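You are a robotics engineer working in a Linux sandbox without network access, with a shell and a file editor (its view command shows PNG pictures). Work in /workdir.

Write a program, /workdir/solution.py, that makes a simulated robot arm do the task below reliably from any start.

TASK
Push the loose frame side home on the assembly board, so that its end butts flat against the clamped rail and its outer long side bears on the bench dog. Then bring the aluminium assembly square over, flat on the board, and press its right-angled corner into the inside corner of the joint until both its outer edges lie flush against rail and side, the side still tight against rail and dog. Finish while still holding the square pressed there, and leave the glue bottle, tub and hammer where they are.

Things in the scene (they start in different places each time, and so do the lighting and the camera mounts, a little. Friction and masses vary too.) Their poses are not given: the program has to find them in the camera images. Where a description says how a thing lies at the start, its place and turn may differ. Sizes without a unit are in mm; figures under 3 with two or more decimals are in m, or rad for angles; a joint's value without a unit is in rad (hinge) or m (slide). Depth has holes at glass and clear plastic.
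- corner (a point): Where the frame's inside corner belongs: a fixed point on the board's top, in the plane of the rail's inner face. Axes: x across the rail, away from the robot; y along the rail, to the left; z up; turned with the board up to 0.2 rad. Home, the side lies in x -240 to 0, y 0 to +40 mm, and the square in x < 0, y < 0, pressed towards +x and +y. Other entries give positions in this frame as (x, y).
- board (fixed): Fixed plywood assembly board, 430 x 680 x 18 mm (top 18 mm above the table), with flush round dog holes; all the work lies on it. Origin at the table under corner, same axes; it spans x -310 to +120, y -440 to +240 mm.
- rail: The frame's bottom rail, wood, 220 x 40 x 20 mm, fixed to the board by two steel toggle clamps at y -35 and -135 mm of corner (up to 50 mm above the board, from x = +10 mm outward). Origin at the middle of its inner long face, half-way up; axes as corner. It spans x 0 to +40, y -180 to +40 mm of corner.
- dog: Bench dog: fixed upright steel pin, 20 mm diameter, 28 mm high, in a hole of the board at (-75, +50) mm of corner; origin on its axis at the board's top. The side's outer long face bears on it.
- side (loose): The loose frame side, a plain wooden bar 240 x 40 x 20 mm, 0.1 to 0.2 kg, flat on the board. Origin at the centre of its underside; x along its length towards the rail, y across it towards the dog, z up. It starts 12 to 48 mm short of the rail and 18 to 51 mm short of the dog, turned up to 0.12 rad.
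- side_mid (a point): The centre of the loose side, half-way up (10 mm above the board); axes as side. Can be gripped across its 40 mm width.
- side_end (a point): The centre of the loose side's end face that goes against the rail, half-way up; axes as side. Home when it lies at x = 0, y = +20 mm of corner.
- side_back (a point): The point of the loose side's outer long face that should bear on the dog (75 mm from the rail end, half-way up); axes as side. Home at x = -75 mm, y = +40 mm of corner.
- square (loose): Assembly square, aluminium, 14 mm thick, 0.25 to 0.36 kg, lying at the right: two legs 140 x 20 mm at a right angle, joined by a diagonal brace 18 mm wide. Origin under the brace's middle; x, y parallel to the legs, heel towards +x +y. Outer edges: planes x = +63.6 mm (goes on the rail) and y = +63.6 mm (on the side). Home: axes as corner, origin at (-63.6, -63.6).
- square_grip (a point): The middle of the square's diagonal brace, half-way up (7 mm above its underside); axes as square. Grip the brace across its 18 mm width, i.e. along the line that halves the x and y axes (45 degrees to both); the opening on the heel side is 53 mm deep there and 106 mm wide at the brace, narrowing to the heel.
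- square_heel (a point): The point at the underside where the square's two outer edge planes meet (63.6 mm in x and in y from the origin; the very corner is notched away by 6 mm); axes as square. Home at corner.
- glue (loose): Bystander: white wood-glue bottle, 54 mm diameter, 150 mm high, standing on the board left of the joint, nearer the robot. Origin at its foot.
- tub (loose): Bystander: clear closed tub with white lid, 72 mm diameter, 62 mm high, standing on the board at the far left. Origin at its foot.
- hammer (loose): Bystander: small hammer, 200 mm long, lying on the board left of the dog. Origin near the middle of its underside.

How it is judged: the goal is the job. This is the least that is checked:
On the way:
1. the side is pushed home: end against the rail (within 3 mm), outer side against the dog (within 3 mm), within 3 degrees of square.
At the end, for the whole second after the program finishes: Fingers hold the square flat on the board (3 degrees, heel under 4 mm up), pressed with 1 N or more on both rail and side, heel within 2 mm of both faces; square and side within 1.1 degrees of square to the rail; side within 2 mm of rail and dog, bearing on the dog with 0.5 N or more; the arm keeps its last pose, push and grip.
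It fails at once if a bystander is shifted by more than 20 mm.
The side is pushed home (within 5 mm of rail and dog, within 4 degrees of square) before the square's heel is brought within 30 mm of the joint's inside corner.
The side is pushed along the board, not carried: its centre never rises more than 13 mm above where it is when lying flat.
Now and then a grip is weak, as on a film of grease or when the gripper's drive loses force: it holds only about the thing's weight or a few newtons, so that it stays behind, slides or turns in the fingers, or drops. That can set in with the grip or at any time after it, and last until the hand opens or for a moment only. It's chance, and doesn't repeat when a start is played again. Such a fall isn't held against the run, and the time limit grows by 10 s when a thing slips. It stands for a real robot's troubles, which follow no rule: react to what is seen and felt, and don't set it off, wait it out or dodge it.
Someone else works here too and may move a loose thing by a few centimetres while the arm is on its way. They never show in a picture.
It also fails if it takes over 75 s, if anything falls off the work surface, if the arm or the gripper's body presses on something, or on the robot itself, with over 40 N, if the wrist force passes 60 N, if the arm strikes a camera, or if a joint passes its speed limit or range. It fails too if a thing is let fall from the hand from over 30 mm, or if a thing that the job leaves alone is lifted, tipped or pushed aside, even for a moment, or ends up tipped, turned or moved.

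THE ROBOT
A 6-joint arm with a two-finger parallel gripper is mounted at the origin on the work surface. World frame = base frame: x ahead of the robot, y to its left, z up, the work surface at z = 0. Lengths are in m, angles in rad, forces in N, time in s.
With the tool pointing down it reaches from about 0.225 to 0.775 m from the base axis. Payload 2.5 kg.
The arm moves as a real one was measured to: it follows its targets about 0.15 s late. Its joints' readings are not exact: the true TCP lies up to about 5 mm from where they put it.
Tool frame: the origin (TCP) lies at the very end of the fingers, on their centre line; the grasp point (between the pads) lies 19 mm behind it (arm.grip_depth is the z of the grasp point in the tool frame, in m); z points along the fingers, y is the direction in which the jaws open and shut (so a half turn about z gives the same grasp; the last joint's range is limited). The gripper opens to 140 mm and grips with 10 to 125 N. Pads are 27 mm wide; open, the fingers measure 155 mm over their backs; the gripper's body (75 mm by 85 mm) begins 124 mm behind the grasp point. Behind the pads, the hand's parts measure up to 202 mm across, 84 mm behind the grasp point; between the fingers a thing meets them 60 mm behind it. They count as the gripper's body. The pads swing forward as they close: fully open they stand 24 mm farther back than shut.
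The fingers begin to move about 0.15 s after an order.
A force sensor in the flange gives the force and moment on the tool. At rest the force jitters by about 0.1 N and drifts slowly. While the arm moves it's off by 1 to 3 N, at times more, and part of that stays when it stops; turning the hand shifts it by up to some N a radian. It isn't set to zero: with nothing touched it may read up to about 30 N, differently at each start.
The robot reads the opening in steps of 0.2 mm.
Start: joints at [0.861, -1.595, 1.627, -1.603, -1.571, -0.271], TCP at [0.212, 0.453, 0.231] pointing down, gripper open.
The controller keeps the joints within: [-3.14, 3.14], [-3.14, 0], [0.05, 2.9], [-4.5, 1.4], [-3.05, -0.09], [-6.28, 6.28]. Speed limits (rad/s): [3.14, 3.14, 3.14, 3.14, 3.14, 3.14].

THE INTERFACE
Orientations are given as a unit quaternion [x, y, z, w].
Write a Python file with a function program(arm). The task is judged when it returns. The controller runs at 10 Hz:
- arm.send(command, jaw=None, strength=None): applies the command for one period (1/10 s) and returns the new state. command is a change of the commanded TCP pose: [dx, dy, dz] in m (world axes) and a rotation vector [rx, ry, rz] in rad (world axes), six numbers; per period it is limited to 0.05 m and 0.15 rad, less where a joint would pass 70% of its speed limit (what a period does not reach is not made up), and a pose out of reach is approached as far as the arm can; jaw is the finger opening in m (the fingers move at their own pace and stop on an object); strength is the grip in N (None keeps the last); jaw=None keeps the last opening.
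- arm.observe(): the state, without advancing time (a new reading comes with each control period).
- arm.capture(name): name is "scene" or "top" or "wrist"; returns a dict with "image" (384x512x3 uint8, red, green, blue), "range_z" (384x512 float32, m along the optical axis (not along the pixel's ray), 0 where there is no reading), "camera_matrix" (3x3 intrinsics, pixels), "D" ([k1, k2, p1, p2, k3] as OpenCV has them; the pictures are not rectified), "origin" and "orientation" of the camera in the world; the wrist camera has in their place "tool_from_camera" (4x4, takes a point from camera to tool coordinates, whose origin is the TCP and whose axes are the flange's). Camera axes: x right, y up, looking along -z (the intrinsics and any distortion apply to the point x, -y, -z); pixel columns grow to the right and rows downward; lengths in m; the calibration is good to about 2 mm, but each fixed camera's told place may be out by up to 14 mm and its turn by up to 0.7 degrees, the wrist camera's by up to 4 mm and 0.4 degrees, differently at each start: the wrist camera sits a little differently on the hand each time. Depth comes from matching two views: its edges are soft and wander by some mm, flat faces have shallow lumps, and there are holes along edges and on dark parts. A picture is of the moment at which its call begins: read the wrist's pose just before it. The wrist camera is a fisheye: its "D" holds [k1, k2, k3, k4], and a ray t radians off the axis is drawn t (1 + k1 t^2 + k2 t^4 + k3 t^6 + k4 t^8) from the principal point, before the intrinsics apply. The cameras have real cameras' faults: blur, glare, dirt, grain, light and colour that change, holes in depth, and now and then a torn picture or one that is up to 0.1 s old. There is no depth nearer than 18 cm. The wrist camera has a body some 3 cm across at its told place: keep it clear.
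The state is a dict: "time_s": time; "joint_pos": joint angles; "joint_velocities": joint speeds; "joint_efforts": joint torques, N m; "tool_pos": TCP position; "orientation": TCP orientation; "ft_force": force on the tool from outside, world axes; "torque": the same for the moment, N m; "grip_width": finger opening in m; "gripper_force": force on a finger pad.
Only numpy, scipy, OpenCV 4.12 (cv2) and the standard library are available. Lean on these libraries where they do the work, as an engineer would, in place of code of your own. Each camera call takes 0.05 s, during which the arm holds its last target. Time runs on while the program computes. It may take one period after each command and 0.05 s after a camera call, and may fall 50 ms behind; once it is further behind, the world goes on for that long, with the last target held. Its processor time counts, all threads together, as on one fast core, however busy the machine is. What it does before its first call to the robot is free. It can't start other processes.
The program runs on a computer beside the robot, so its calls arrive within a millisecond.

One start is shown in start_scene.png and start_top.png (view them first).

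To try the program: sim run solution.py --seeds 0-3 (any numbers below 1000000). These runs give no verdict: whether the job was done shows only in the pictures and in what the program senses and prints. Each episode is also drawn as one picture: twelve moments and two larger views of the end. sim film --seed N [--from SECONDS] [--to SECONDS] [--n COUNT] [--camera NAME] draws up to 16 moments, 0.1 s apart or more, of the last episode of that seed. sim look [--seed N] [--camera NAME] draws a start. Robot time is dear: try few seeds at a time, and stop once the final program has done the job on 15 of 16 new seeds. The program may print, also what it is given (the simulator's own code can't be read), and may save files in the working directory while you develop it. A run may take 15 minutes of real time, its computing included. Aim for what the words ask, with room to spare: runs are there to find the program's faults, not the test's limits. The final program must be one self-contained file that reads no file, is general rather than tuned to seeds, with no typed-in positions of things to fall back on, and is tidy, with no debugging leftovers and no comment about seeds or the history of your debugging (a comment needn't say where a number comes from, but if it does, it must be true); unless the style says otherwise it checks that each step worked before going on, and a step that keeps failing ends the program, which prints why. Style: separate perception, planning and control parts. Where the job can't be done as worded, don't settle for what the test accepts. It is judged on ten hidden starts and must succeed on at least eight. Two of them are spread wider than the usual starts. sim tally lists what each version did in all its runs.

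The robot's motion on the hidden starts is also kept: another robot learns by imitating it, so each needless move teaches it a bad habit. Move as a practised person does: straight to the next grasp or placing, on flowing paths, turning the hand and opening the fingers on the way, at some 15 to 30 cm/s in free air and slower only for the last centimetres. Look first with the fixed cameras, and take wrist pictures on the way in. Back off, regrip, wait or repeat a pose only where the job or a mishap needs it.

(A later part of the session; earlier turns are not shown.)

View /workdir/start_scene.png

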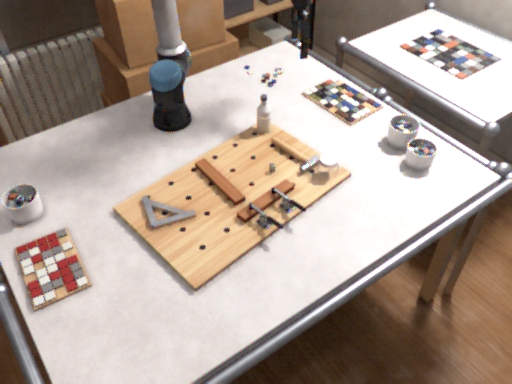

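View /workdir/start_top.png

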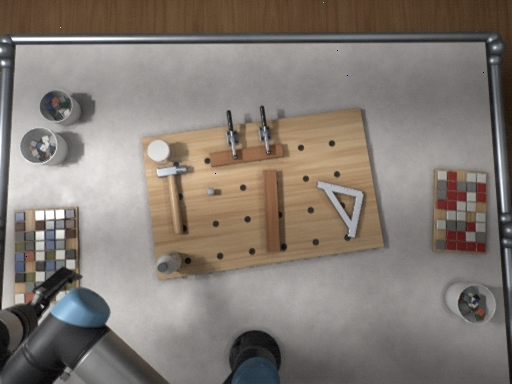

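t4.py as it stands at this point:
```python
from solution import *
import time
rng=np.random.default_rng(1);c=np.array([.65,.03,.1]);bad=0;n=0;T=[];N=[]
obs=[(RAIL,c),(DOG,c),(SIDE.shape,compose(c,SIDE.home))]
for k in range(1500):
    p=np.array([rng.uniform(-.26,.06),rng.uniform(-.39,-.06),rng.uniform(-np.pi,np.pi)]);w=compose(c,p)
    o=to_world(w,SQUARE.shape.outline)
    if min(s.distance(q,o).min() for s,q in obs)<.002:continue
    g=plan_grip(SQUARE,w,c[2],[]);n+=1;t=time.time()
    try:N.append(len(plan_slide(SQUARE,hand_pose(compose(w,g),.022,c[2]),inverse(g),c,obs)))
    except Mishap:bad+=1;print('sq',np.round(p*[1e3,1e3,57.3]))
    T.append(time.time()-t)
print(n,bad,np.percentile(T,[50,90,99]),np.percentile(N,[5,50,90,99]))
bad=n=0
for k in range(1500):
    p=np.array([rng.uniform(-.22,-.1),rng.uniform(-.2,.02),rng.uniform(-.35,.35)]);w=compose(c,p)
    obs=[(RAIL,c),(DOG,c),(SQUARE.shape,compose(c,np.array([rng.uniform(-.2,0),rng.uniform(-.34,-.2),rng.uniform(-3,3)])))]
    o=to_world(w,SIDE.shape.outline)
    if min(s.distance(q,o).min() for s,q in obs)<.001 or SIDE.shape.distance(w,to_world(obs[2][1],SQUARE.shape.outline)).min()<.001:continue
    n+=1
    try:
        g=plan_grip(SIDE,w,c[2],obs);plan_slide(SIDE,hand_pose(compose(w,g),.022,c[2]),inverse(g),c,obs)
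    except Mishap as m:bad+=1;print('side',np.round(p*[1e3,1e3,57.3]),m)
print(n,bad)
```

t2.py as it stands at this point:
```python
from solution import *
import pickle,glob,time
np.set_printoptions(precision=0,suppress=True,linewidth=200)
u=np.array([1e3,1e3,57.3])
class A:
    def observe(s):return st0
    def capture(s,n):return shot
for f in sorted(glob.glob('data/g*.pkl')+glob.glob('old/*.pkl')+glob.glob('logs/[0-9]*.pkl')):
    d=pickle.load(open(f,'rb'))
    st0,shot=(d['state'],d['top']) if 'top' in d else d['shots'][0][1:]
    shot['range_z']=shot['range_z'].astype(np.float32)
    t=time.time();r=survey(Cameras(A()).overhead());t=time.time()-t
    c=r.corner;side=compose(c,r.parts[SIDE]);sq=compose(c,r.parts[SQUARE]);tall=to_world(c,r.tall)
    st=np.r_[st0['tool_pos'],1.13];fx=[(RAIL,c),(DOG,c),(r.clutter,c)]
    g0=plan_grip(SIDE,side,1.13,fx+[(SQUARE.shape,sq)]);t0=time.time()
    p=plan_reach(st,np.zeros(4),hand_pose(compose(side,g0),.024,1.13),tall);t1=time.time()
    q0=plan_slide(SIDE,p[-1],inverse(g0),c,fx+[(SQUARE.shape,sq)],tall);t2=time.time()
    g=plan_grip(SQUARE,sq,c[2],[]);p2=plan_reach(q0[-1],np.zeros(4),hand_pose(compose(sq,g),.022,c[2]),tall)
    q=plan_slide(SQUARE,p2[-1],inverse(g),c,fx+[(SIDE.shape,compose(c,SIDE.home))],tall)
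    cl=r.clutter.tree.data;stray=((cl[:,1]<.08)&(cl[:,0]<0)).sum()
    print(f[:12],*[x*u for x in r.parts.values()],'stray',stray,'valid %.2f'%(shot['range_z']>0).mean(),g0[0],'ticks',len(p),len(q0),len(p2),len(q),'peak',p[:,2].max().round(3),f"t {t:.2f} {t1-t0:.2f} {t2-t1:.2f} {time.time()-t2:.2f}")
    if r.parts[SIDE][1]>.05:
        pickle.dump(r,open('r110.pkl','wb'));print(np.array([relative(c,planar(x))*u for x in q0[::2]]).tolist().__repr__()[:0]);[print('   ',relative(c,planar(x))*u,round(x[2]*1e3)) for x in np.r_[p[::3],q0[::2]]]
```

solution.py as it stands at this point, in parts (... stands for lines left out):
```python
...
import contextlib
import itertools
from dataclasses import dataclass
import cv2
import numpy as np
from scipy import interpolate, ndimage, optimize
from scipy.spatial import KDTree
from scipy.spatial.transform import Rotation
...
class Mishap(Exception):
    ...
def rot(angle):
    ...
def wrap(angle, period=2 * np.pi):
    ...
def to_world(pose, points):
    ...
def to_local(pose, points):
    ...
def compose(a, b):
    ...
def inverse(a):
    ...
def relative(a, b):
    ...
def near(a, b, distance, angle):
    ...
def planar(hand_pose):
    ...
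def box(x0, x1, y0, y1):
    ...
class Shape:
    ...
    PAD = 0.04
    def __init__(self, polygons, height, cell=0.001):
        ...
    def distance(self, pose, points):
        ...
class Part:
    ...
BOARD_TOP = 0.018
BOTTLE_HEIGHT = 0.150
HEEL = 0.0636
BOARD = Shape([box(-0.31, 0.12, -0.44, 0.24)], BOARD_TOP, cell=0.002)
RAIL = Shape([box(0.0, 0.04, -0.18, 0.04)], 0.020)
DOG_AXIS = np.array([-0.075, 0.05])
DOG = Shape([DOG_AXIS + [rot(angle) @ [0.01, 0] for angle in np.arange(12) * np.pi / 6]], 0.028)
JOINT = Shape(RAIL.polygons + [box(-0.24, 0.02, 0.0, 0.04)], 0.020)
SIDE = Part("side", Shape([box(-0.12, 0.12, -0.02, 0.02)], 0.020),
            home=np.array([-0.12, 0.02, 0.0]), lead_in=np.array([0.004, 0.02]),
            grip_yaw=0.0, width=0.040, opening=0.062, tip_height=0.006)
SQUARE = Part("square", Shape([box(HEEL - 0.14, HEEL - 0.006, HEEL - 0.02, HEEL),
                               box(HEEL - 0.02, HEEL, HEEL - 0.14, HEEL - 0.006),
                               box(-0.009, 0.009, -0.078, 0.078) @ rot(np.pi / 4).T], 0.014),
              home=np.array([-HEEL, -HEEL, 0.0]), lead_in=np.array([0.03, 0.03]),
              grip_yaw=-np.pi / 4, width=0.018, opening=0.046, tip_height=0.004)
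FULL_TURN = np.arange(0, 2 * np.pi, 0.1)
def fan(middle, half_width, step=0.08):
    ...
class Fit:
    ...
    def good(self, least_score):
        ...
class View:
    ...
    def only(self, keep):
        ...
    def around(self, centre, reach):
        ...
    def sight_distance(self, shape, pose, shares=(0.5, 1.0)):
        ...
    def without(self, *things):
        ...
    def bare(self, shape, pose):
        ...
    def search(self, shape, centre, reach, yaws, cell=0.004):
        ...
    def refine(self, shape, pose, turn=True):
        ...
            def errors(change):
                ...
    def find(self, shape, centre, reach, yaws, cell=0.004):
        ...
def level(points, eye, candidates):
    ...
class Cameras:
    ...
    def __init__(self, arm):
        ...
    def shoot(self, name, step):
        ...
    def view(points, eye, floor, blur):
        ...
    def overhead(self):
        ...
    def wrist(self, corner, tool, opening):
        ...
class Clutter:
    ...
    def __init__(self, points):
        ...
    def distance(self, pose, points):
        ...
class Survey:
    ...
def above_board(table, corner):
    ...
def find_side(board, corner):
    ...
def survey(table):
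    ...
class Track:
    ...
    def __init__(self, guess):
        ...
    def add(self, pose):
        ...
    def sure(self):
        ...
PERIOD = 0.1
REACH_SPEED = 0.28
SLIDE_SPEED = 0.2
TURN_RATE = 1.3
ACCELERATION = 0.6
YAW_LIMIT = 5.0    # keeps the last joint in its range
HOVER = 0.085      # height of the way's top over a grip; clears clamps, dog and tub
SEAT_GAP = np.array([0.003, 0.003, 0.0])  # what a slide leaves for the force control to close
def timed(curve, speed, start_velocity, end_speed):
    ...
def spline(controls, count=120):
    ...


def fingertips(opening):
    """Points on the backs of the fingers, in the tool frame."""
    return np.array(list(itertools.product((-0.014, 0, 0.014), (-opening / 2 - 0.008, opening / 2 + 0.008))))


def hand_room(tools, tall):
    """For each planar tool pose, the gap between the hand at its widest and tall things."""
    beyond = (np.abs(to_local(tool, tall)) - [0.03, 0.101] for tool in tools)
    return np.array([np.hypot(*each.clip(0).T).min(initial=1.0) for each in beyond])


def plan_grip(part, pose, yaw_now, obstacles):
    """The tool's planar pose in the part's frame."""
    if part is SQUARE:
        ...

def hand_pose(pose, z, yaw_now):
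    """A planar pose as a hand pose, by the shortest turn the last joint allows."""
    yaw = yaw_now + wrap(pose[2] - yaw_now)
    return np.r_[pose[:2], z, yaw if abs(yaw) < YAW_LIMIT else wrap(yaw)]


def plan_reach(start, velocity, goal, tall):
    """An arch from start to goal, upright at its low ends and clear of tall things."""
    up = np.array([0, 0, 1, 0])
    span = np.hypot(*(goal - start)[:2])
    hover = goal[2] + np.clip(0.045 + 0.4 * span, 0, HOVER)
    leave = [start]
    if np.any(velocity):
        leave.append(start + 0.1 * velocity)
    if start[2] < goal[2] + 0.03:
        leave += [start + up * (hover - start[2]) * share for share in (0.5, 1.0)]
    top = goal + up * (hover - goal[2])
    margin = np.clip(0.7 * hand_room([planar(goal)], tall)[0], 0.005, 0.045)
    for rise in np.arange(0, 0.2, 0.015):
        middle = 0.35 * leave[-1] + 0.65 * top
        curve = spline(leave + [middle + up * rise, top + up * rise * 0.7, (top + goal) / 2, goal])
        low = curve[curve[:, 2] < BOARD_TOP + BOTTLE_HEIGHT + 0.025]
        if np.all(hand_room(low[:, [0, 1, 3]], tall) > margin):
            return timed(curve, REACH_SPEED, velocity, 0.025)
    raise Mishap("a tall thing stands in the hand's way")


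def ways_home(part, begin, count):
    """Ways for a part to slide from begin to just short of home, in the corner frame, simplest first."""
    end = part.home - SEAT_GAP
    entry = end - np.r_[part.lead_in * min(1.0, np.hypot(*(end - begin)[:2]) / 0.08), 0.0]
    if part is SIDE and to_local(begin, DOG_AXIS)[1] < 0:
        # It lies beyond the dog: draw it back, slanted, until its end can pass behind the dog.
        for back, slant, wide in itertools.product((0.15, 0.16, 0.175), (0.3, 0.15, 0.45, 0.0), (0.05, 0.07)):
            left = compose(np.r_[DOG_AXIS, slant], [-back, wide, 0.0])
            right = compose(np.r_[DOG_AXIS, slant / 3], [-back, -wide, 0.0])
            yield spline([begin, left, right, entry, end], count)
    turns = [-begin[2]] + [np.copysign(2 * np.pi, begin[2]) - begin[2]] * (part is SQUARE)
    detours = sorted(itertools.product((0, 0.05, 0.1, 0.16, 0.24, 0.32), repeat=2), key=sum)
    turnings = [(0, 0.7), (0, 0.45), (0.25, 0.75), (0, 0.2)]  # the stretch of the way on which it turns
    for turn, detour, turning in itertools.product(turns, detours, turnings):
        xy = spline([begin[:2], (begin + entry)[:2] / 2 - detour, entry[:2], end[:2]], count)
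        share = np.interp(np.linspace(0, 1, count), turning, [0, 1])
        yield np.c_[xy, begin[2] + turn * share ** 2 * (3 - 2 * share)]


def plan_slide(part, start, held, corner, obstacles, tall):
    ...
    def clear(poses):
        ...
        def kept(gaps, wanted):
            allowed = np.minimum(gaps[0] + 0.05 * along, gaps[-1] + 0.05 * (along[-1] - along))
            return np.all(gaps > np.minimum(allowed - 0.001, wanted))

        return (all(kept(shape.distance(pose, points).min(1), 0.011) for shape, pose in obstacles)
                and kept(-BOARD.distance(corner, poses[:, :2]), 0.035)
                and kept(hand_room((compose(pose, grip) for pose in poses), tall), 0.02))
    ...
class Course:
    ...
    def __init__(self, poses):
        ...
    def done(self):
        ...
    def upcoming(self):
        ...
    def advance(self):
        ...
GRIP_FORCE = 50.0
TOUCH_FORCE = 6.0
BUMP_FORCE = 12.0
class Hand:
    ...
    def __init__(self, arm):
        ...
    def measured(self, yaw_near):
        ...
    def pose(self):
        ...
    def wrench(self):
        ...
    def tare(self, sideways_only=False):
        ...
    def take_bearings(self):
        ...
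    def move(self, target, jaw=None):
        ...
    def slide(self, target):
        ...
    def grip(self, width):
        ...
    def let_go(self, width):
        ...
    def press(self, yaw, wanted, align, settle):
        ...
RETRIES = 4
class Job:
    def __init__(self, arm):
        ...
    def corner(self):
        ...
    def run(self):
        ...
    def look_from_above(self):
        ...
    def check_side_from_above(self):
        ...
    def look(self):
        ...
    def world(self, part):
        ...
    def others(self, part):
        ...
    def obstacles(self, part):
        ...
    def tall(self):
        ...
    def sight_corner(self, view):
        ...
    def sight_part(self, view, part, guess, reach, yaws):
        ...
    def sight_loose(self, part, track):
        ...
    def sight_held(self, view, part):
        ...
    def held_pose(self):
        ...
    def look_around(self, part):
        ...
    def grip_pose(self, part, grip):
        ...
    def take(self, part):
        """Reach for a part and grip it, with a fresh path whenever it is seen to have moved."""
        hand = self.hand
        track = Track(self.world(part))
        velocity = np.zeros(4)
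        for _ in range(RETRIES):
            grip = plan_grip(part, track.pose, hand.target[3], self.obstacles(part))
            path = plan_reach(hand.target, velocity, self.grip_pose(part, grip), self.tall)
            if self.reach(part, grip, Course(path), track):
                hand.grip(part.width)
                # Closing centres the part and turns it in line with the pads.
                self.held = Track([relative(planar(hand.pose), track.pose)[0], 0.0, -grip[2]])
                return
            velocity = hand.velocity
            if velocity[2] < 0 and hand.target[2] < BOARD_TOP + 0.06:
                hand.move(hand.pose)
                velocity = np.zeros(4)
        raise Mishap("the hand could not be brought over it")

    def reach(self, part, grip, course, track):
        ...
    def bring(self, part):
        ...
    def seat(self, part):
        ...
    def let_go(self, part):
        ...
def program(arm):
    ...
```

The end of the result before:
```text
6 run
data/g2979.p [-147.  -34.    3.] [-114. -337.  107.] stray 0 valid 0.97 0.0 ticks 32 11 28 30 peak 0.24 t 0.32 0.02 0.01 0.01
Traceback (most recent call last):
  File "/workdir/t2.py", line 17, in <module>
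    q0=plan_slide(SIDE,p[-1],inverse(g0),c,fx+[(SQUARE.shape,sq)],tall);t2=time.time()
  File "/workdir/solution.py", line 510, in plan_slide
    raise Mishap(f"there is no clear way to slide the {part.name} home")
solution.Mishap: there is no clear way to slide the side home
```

```bash
cd /workdir; sed -i 's/^    g0=plan_grip/    pickle.dump(r,open("rlast.pkl","wb"))\n    g0=plan_grip/' t2.py; OMP_NUM_THREADS=1 python3 t2.py >/dev/null 2>&1; cat > t8.py <<'E'
from solution import *
import pickle
np.set_printoptions(precision=0,suppress=True,linewidth=250)
r=pickle.load(open('rlast.pkl','rb'));b=r.parts[SIDE];print(b*[1e3,1e3,57.3],r.tall.min(0)*1e3,r.tall.max(0)*1e3);z=np.zeros(3)
out=np.vstack([SIDE.shape.outline,fingertips(.04)])
for k,w in zip(range(6),ways_home(SIDE,b,121)):
    w=w[::5];P=np.array([to_world(p,out) for p in w])
    print(k,'dog',DOG.distance(z,P).min(1)*1e3,'\n  clu',r.clutter.distance(z,P).min(1)*1e3,'\n  hand',hand_room(w,r.tall)*1e3,'\n  board',BOARD.distance(z,w[:,:2])*1e3)
E
python3 t8.py
```

```text
Traceback (most recent call last):
  File "/workdir/t8.py", line 4, in <module>
    r=pickle.load(open('rlast.pkl','rb'));b=r.parts[SIDE];print(b*[1e3,1e3,57.3],r.tall.min(0)*1e3,r.tall.max(0)*1e3);z=np.zeros(3)
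                                            ~~~~~~~^^^^^^
KeyError: Part(name='side', shape=<solution.Shape object at 0x7f1620f4aea0>, home=array([-0.,  0.,  0.]), lead_in=array([0., 0.]), grip_yaw=0.0, width=0.04, opening=0.062, tip_height=0.006)
```

```bash
cd /workdir; sed -i 's/b=r.parts\[SIDE\]/b=list(r.parts.values())[0]/' t8.py; python3 t8.py
```

```text
[-154.  102.    3.] [-292.  163.] [-244.  214.]
0 dog [26. 20. 15. 10.  6.  7. 11. 13. 14. 13. 11.  6.  3.  5. 11. 14. 17. 18. 20. 19. 17. 15. 12.  8.  4.] 
  clu [31. 40. 40. 40. 40. 40. 40. 40. 40. 40. 40. 40. 40. 40. 40. 40. 40. 40. 40. 40. 40. 40. 40. 40. 40.] 
  hand [ 54.  30.  15.  10.  14.  22.  30.  37.  44.  50.  56.  61.  66.  71.  77.  82.  87.  92.  98. 102. 106. 109. 111. 111. 110.] 
  board [-138. -138. -123. -112. -103.  -97.  -94.  -92.  -93.  -95.  -99. -104. -110. -117. -125. -133. -141. -149. -157. -165. -171. -177. -182. -185. -187.]
1 dog [26. 24. 22. 18. 14. 13. 13. 15. 16. 15. 12.  8.  7. 11. 17. 21. 22. 23. 24. 22. 19. 17. 12.  8.  4.] 
  clu [31. 37. 40. 40. 40. 40. 40. 40. 40. 40. 40. 40. 40. 40. 40. 40. 40. 40. 40. 40. 40. 40. 40. 40. 40.] 
  hand [ 54.  29.  11.   3.   6.  14.  23.  32.  41.  49.  57.  64.  71.  77.  82.  88.  92.  97. 101. 105. 108. 110. 111. 111. 110.] 
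  board [-138. -136. -121. -109. -100.  -94.  -91.  -89.  -90.  -93.  -98. -103. -110. -117. -125. -133. -141. -150. -157. -165. -171. -177. -182. -185. -187.]
2 dog [26. 22. 18. 13.  8.  8.  9. 12. 13. 12.  8.  4.  1.  3.  9. 13. 15. 17. 18. 18. 16. 15. 12.  8.  4.] 
  clu [31. 36. 40. 40. 40. 40. 40. 40. 40. 40. 40. 40. 40. 40. 40. 40. 40. 40. 40. 40. 40. 40. 40. 40. 40.] 
  hand [ 54.  34.  18.   9.   4.   7.  12.  19.  27.  34.  42.  49.  57.  64.  71.  77.  84.  90.  96. 101. 105. 108. 110. 111. 110.] 
  board [-138. -138. -124. -113. -104.  -98.  -94.  -93.  -93.  -95.  -99. -103. -109. -116. -124. -132. -140. -148. -156. -164. -171. -177. -182. -185. -187.]
3 dog [26. 26. 24. 21. 17. 14. 12. 13. 14. 12. 10.  5.  5.  9. 15. 19. 21. 22. 23. 21. 19. 16. 12.  8.  4.] 
  clu [31. 32. 36. 40. 40. 40. 40. 40. 40. 40. 40. 40. 40. 40. 40. 40. 40. 40. 40. 40. 40. 40. 40. 40. 40.] 
  hand [ 54.  34.  17.   5.   0.   0.   5.  14.  24.  33.  43.  52.  61.  69.  76.  83.  89.  94.  99. 104. 107. 109. 111. 111. 110.] 
  board [-138. -138. -123. -111. -102.  -96.  -93.  -91.  -92.  -94.  -98. -103. -109. -116. -124. -132. -140. -149. -157. -164. -171. -177. -182. -185. -187.]
4 dog [26. 18. 12.  7.  4.  6. 11. 15. 16. 15. 12.  7.  5.  7. 13. 16. 18. 19. 21. 20. 17. 16. 12.  8.  4.] 
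  clu [31. 40. 40. 40. 40. 40. 40. 40. 40. 40. 40. 40. 40. 40. 40. 40. 40. 40. 40. 40. 40. 40. 40. 40. 40.] 
  hand [ 54.  28.  17.  21.  30.  39.  46.  53.  60.  65.  70.  74.  77.  80.  83.  87.  91.  95.  99. 103. 107. 109. 111. 111. 110.] 
  board [-138. -138. -124. -113. -104.  -98.  -95.  -94.  -95.  -97. -101. -106. -112. -119. -127. -135. -142. -150. -158. -165. -172. -177. -182. -185. -187.]
5 dog [26. 22. 19. 15. 13. 12. 14. 17. 18. 18. 14. 10. 10. 13. 19. 22. 24. 24. 25. 23. 20. 17. 12.  8.  4.] 
  clu [31. 40. 40. 40. 40. 40. 40. 40. 40. 40. 40. 40. 40. 40. 40. 40. 40. 40. 40. 40. 40. 40. 40. 40. 40.] 
  hand [ 54.  26.  11.  13.  22.  31.  40.  48.  57.  65.  72.  78.  82.  86.  89.  93.  96. 100. 103. 106. 108. 110. 111. 111. 110.] 
  board [-138. -136. -120. -108. -100.  -94.  -91.  -90.  -91.  -94.  -99. -105. -112. -119. -127. -135. -143. -151. -158. -166. -172. -178. -182. -185. -187.]
```

```bash
cd /workdir; python3 - <<'E'
s=open('solution.py').read()
def rep(a,b):
    global s
    assert s.count(a)==1,a
    s=s.replace(a,b)
rep('''def hand_room(tools, tall):
    """For each planar tool pose, the gap between the hand at its widest and tall things."""
    beyond = (np.abs(to_local(tool, tall)) - [0.03, 0.101] for tool in tools)
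''','''def hand_room(tools, opening, tall):
    """For each planar tool pose, the gap between the hand's linkage and tall things."""
    beyond = (np.abs(to_local(tool, tall)) - [0.025, 0.068 + 0.24 * opening] for tool in tools)
''')
rep("def plan_reach(start, velocity, goal, tall):","def plan_reach(start, velocity, goal, opening, tall):")
rep("hand_room([planar(goal)], tall)[0], 0.005, 0.045)","hand_room([planar(goal)], opening, tall)[0], 0.005, 0.05)")
rep("hand_room(low[:, [0, 1, 3]], tall)","hand_room(low[:, [0, 1, 3]], opening, tall)")
rep("for pose in poses), tall), 0.02)","for pose in poses), part.width, tall), 0.02)")
rep("self.grip_pose(part, grip), self.tall)","self.grip_pose(part, grip), part.opening, self.tall)")
i=s.index("        for back, slant, wide");j=s.index("    turns = [")
s=s[:i]+'''        for back, slant, wide in itertools.product((0.16, 0.175), (0.3, 0.45, 0.6, 0.15), (0.05, 0.065, 0.08)):
            beside = compose(np.r_[DOG_AXIS, slant], [-0.115, wide, 0.0])
            behind = compose(np.r_[DOG_AXIS, slant], [-back, 0.03, 0.0])
            past = compose(np.r_[DOG_AXIS, slant / 3], [-back, -0.06, 0.0])
            yield spline([begin, beside, behind, past, entry, end], count)
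'''+s[j:]
open('solution.py','w').write(s)
E
sed -i 's/1.13),tall)/1.13),SIDE.opening,tall)/; s/c\[2\]),tall)/c[2]),SQUARE.opening,tall)/' t2.py
OMP_NUM_THREADS=1 python3 t2.py
cat > t4.py <<'E'
from solution import *
import time
rng=np.random.default_rng(1);c=np.array([.62,.03,.05]);U=rng.uniform
def fill(sh,p):
    g=np.moveaxis(np.mgrid[-.15:.15:.003,-.15:.15:.003],0,-1).reshape(-1,2);g=g[sh.distance(np.zeros(3),g)<0];return to_world(p,g)
HAM=Shape([box(-.1,.08,-.012,.012),box(.075,.1,-.045,.045)],.02)
disc=np.moveaxis(np.mgrid[-.03:.03:.003,-.03:.03:.003],0,-1).reshape(-1,2);disc=disc[np.hypot(*disc.T)<.027]
for name,lo,hi in(('far',.088,.125),('near',-.17,.01)):
  n=bad=0;T=[];why={}
  for k in range(400):
    b=disc+[U(-.275,-.225),U(.17,.205)];h=fill(HAM,np.array([U(-.1,-.08),U(.15,.185),U(-.12,.12)]));cl=Clutter(np.r_[b,h]);tall=to_world(c,b)
    p=np.array([U(-.185,-.14),U(lo,hi),U(-.14,.14)]);w=compose(c,p)
    obs=[(RAIL,c),(DOG,c),(cl,c)];o=to_world(w,SIDE.shape.outline)
    if min(s.distance(q,o).min() for s,q in obs)<.015:continue
    n+=1;t=time.time()
    try:
        g=plan_grip(SIDE,w,c[2],obs);r=plan_reach(np.array([.212,.453,.231,1.13]),np.zeros(4),hand_pose(compose(w,g),.024,0),SIDE.opening,tall)
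        plan_slide(SIDE,r[-1],inverse(g),c,obs,tall);T.append(time.time()-t)
    except Mishap as m:bad+=1;why[str(m)]=why.get(str(m),0)+1
  print(name,n,bad,why,np.percentile(T,[50,95]))
obs=[(RAIL,c),(DOG,c),(SIDE.shape,compose(c,SIDE.home)),(cl,c)];n=bad=0;T=[]
for k in range(800):
    p=np.array([U(-.26,.06),U(-.39,-.06),U(-np.pi,np.pi)]);w=compose(c,p);o=to_world(w,SQUARE.shape.outline)
    if min(s.distance(q,o).min() for s,q in obs)<.002:continue
    g=plan_grip(SQUARE,w,c[2],[]);n+=1;t=time.time()
    try:plan_slide(SQUARE,hand_pose(compose(w,g),.022,c[2]),inverse(g),c,obs,tall)
    except Mishap:bad+=1;print('sq',np.round(p*[1e3,1e3,57.3]))
    T.append(time.time()-t)
print('square',n,bad,np.percentile(T,[50,90,99]))
E
OMP_NUM_THREADS=1 python3 t4.py
```

```text
data/g2979.p [-147.  -34.    3.] [-114. -337.  107.] stray 0 valid 0.97 0.0 ticks 31 11 28 30 peak 0.233 t 0.30 0.01 0.00 0.01
data/g3118.p [-154.  102.    3.] [-123. -231. -155.] stray 0 valid 0.97 0.0 ticks 31 22 23 34 peak 0.289 t 0.28 0.02 0.00 0.01

    [-377.  435.   64.] 232
    [-357.  404.   59.] 246
    [-319.  347.   48.] 267
    [-279.  288.   37.] 284
    [-239.  228.   26.] 288
    [-200.  170.   16.] 269
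    [-172.  128.    8.] 211
    [-159.  108.    4.] 133
    [-155.  102.    3.] 66
    [-154.  102.    3.] 36
    [-154.  102.    3.] 24
    [-156.  100.    4.] 24
    [-171.   87.    8.] 24
    [-198.   65.   14.] 24
    [-223.   36.   16.] 24
    [-228.    4.   11.] 24
    [-202.  -11.    6.] 24
    [-165.   -8.    3.] 24
    [-142.   -1.    1.] 24
    [-130.    6.    0.] 24
    [-125.   12.    0.] 24
    [-123.   16.    0.] 24
data/g51593. [-165.  -42.    2.] [ -28. -309.   13.] stray 0 valid 0.97 0.0 ticks 28 12 26 22 peak 0.231 t 0.30 0.01 0.00 0.01
data/g8109.p [-149. -111.    0.] [-148. -275. -160.] stray 0 valid 0.97 0.0 ticks 31 15 24 35 peak 0.231 t 0.29 0.00 0.00 0.01
data/g8236.p [-140.  -20.   -6.] [-114. -246.  -67.] stray 0 valid 0.97 0.0 ticks 32 10 26 23 peak 0.24 t 0.30 0.01 0.00 0.01
data/g88527. [-175.  -41.   -3.] [-137. -252.  109.] stray 0 valid 0.97 0.0 ticks 32 12 26 28 peak 0.233 t 0.28 0.01 0.00 0.01
data/g88774. [-154.  -53.    3.] [-175. -182.  -11.] stray 0 valid 0.97 0.0 ticks 27 12 24 17 peak 0.231 t 0.30 0.01 0.00 0.01
logs/10913.p [-176. -110.    4.] [ -35. -336. -128.] stray 0 valid 0.97 0.0 ticks 34 15 26 38 peak 0.231 t 0.33 0.01 0.00 0.01
logs/22208.p [-165.  -66.   -5.] [ -53. -236. -157.] stray 0 valid 0.97 0.0 ticks 31 13 23 38 peak 0.231 t 0.33 0.01 0.00 0.02
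logs/28248.p [-177. -102.    4.] [ -51. -251.  145.] stray 0 valid 0.97 0.0 ticks 31 15 28 34 peak 0.231 t 0.32 0.01 0.00 0.02
logs/36314.p [-172.  -90.   -6.] [ -10. -287. -161.] stray 0 valid 0.97 0.0 ticks 36 14 25 38 peak 0.231 t 0.32 0.01 0.00 0.03
logs/36589.p [-144.  -47.    3.] [  27. -312.  162.] stray 0 valid 0.97 0.0 ticks 29 12 28 39 peak 0.231 t 0.32 0.01 0.00 0.03
logs/43092.p [-174. -129.    4.] [ -45. -283.   37.] stray 0 valid 0.97 0.0 ticks 33 16 25 21 peak 0.231 t 0.31 0.01 0.00 0.01
logs/52742.p [-155.  -64.   -5.] [ -22. -327.  119.] stray 0 valid 0.97 0.0 ticks 33 13 29 34 peak 0.231 t 0.29 0.01 0.00 0.01
logs/54869.p [-163. -141.   -2.] [  -5. -285.   97.] stray 0 valid 0.97 0.0 ticks 33 17 27 30 peak 0.231 t 0.29 0.00 0.00 0.02
logs/62594.p [-161.  -20.    7.] [  -2. -311. -119.] stray 0 valid 0.97 0.0 ticks 28 11 26 34 peak 0.24 t 0.29 0.01 0.00 0.02
logs/62770.p [-158.  -61.   -5.] [ -84. -311.  133.] stray 0 valid 0.97 0.0 ticks 29 13 29 35 peak 0.231 t 0.29 0.00 0.00 0.01
logs/656.pkl [-158.  -39.   -4.] [-178. -316.   -1.] stray 0 valid 0.97 0.0 ticks 31 12 27 22 peak 0.233 t 0.28 0.01 0.00 0.01
logs/69244.p [-162.  -96.    3.] [ -77. -331.  154.] stray 0 valid 0.97 0.0 ticks 33 14 29 38 peak 0.231 t 0.31 0.00 0.00 0.01
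logs/70888.p [-152.  -70.    1.] [ -94. -282.   15.] stray 0 valid 0.97 0.0 ticks 29 13 25 20 peak 0.231 t 0.28 0.01 0.00 0.01
logs/72605.p [-165.  -58.   -3.] [-201. -219.  138.] stray 0 valid 0.97 0.0 ticks 36 13 28 32 peak 0.233 t 0.28 0.01 0.00 0.01
logs/78490.p [-147.  -20.   -7.] [-102. -295.  177.] stray 0 valid 0.97 0.0 ticks 29 10 26 43 peak 0.231 t 0.29 0.01 0.00 0.01
logs/79667.p [-170.  -18.   -6.] [ -24. -340.  104.] stray 0 valid 0.97 0.0 ticks 35 11 28 32 peak 0.248 t 0.31 0.01 0.00 0.01
logs/87202.p [-149.  -41.    5.] [ -86. -294.  -74.] stray 0 valid 0.97 0.0 ticks 30 11 27 29 peak 0.231 t 0.29 0.01 0.00 0.01
logs/90508.p [-174.  -47.   -5.] [ -25. -323.   59.] stray 0 valid 0.97 0.0 ticks 32 13 26 25 peak 0.233 t 0.32 0.01 0.00 0.01
logs/95242.p [-151.  -15.   -2.] [-175. -223.   59.] stray 0 valid 0.97 0.0 ticks 33 10 23 22 peak 0.24 t 0.30 0.01 0.00 0.01
old/g0.pkl [-162.  -96.    3.] [ -77. -331.  154.] stray 0 valid 0.97 0.0 ticks 33 14 29 38 peak 0.231 t 0.30 0.00 0.01 0.01
old/g22208.p [-165.  -66.   -5.] [ -53. -236. -157.] stray 0 valid 0.97 0.0 ticks 31 13 23 38 peak 0.231 t 0.32 0.01 0.00 0.02
old/g36314.p [-172.  -90.   -6.] [ -10. -287. -161.] stray 0 valid 0.97 0.0 ticks 36 14 25 38 peak 0.231 t 0.31 0.01 0.00 0.03
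old/g43092.p [-174. -129.    4.] [ -45. -283.   37.] stray 0 valid 0.97 0.0 ticks 33 16 25 21 peak 0.231 t 0.36 0.01 0.00 0.01
old/g54541.p [-158.  -67.   -2.] [-113. -298.   44.] stray 0 valid 0.97 0.0 ticks 30 13 25 22 peak 0.231 t 0.33 0.01 0.00 0.01
old/g656.pkl [-158.  -39.   -4.] [-178. -316.   -1.] stray 0 valid 0.97 0.0 ticks 31 12 27 22 peak 0.233 t 0.32 0.01 0.00 0.01
old/g72605.p [-165.  -58.   -3.] [-201. -219.  138.] stray 0 valid 0.97 0.0 ticks 36 13 28 32 peak 0.233 t 0.31 0.01 0.00 0.01
old/g79667.p [-170.  -18.   -6.] [ -24. -340.  104.] stray 0 valid 0.97 0.0 ticks 35 11 28 32 peak 0.248 t 0.32 0.01 0.00 0.01
old/g95242.p [-151.  -15.   -2.] [-175. -223.   59.] stray 0 valid 0.97 0.0 ticks 33 10 23 22 peak 0.24 t 0.34 0.01 0.00 0.01
far 134 121 {"a tall thing stands in the hand's way": 121} [0.01900864 0.02420435]
near 387 1 {"a tall thing stands in the hand's way": 1} [0.01278675 0.01614904]
square 581 0 [0.00359774 0.01906657 0.04967489]
```

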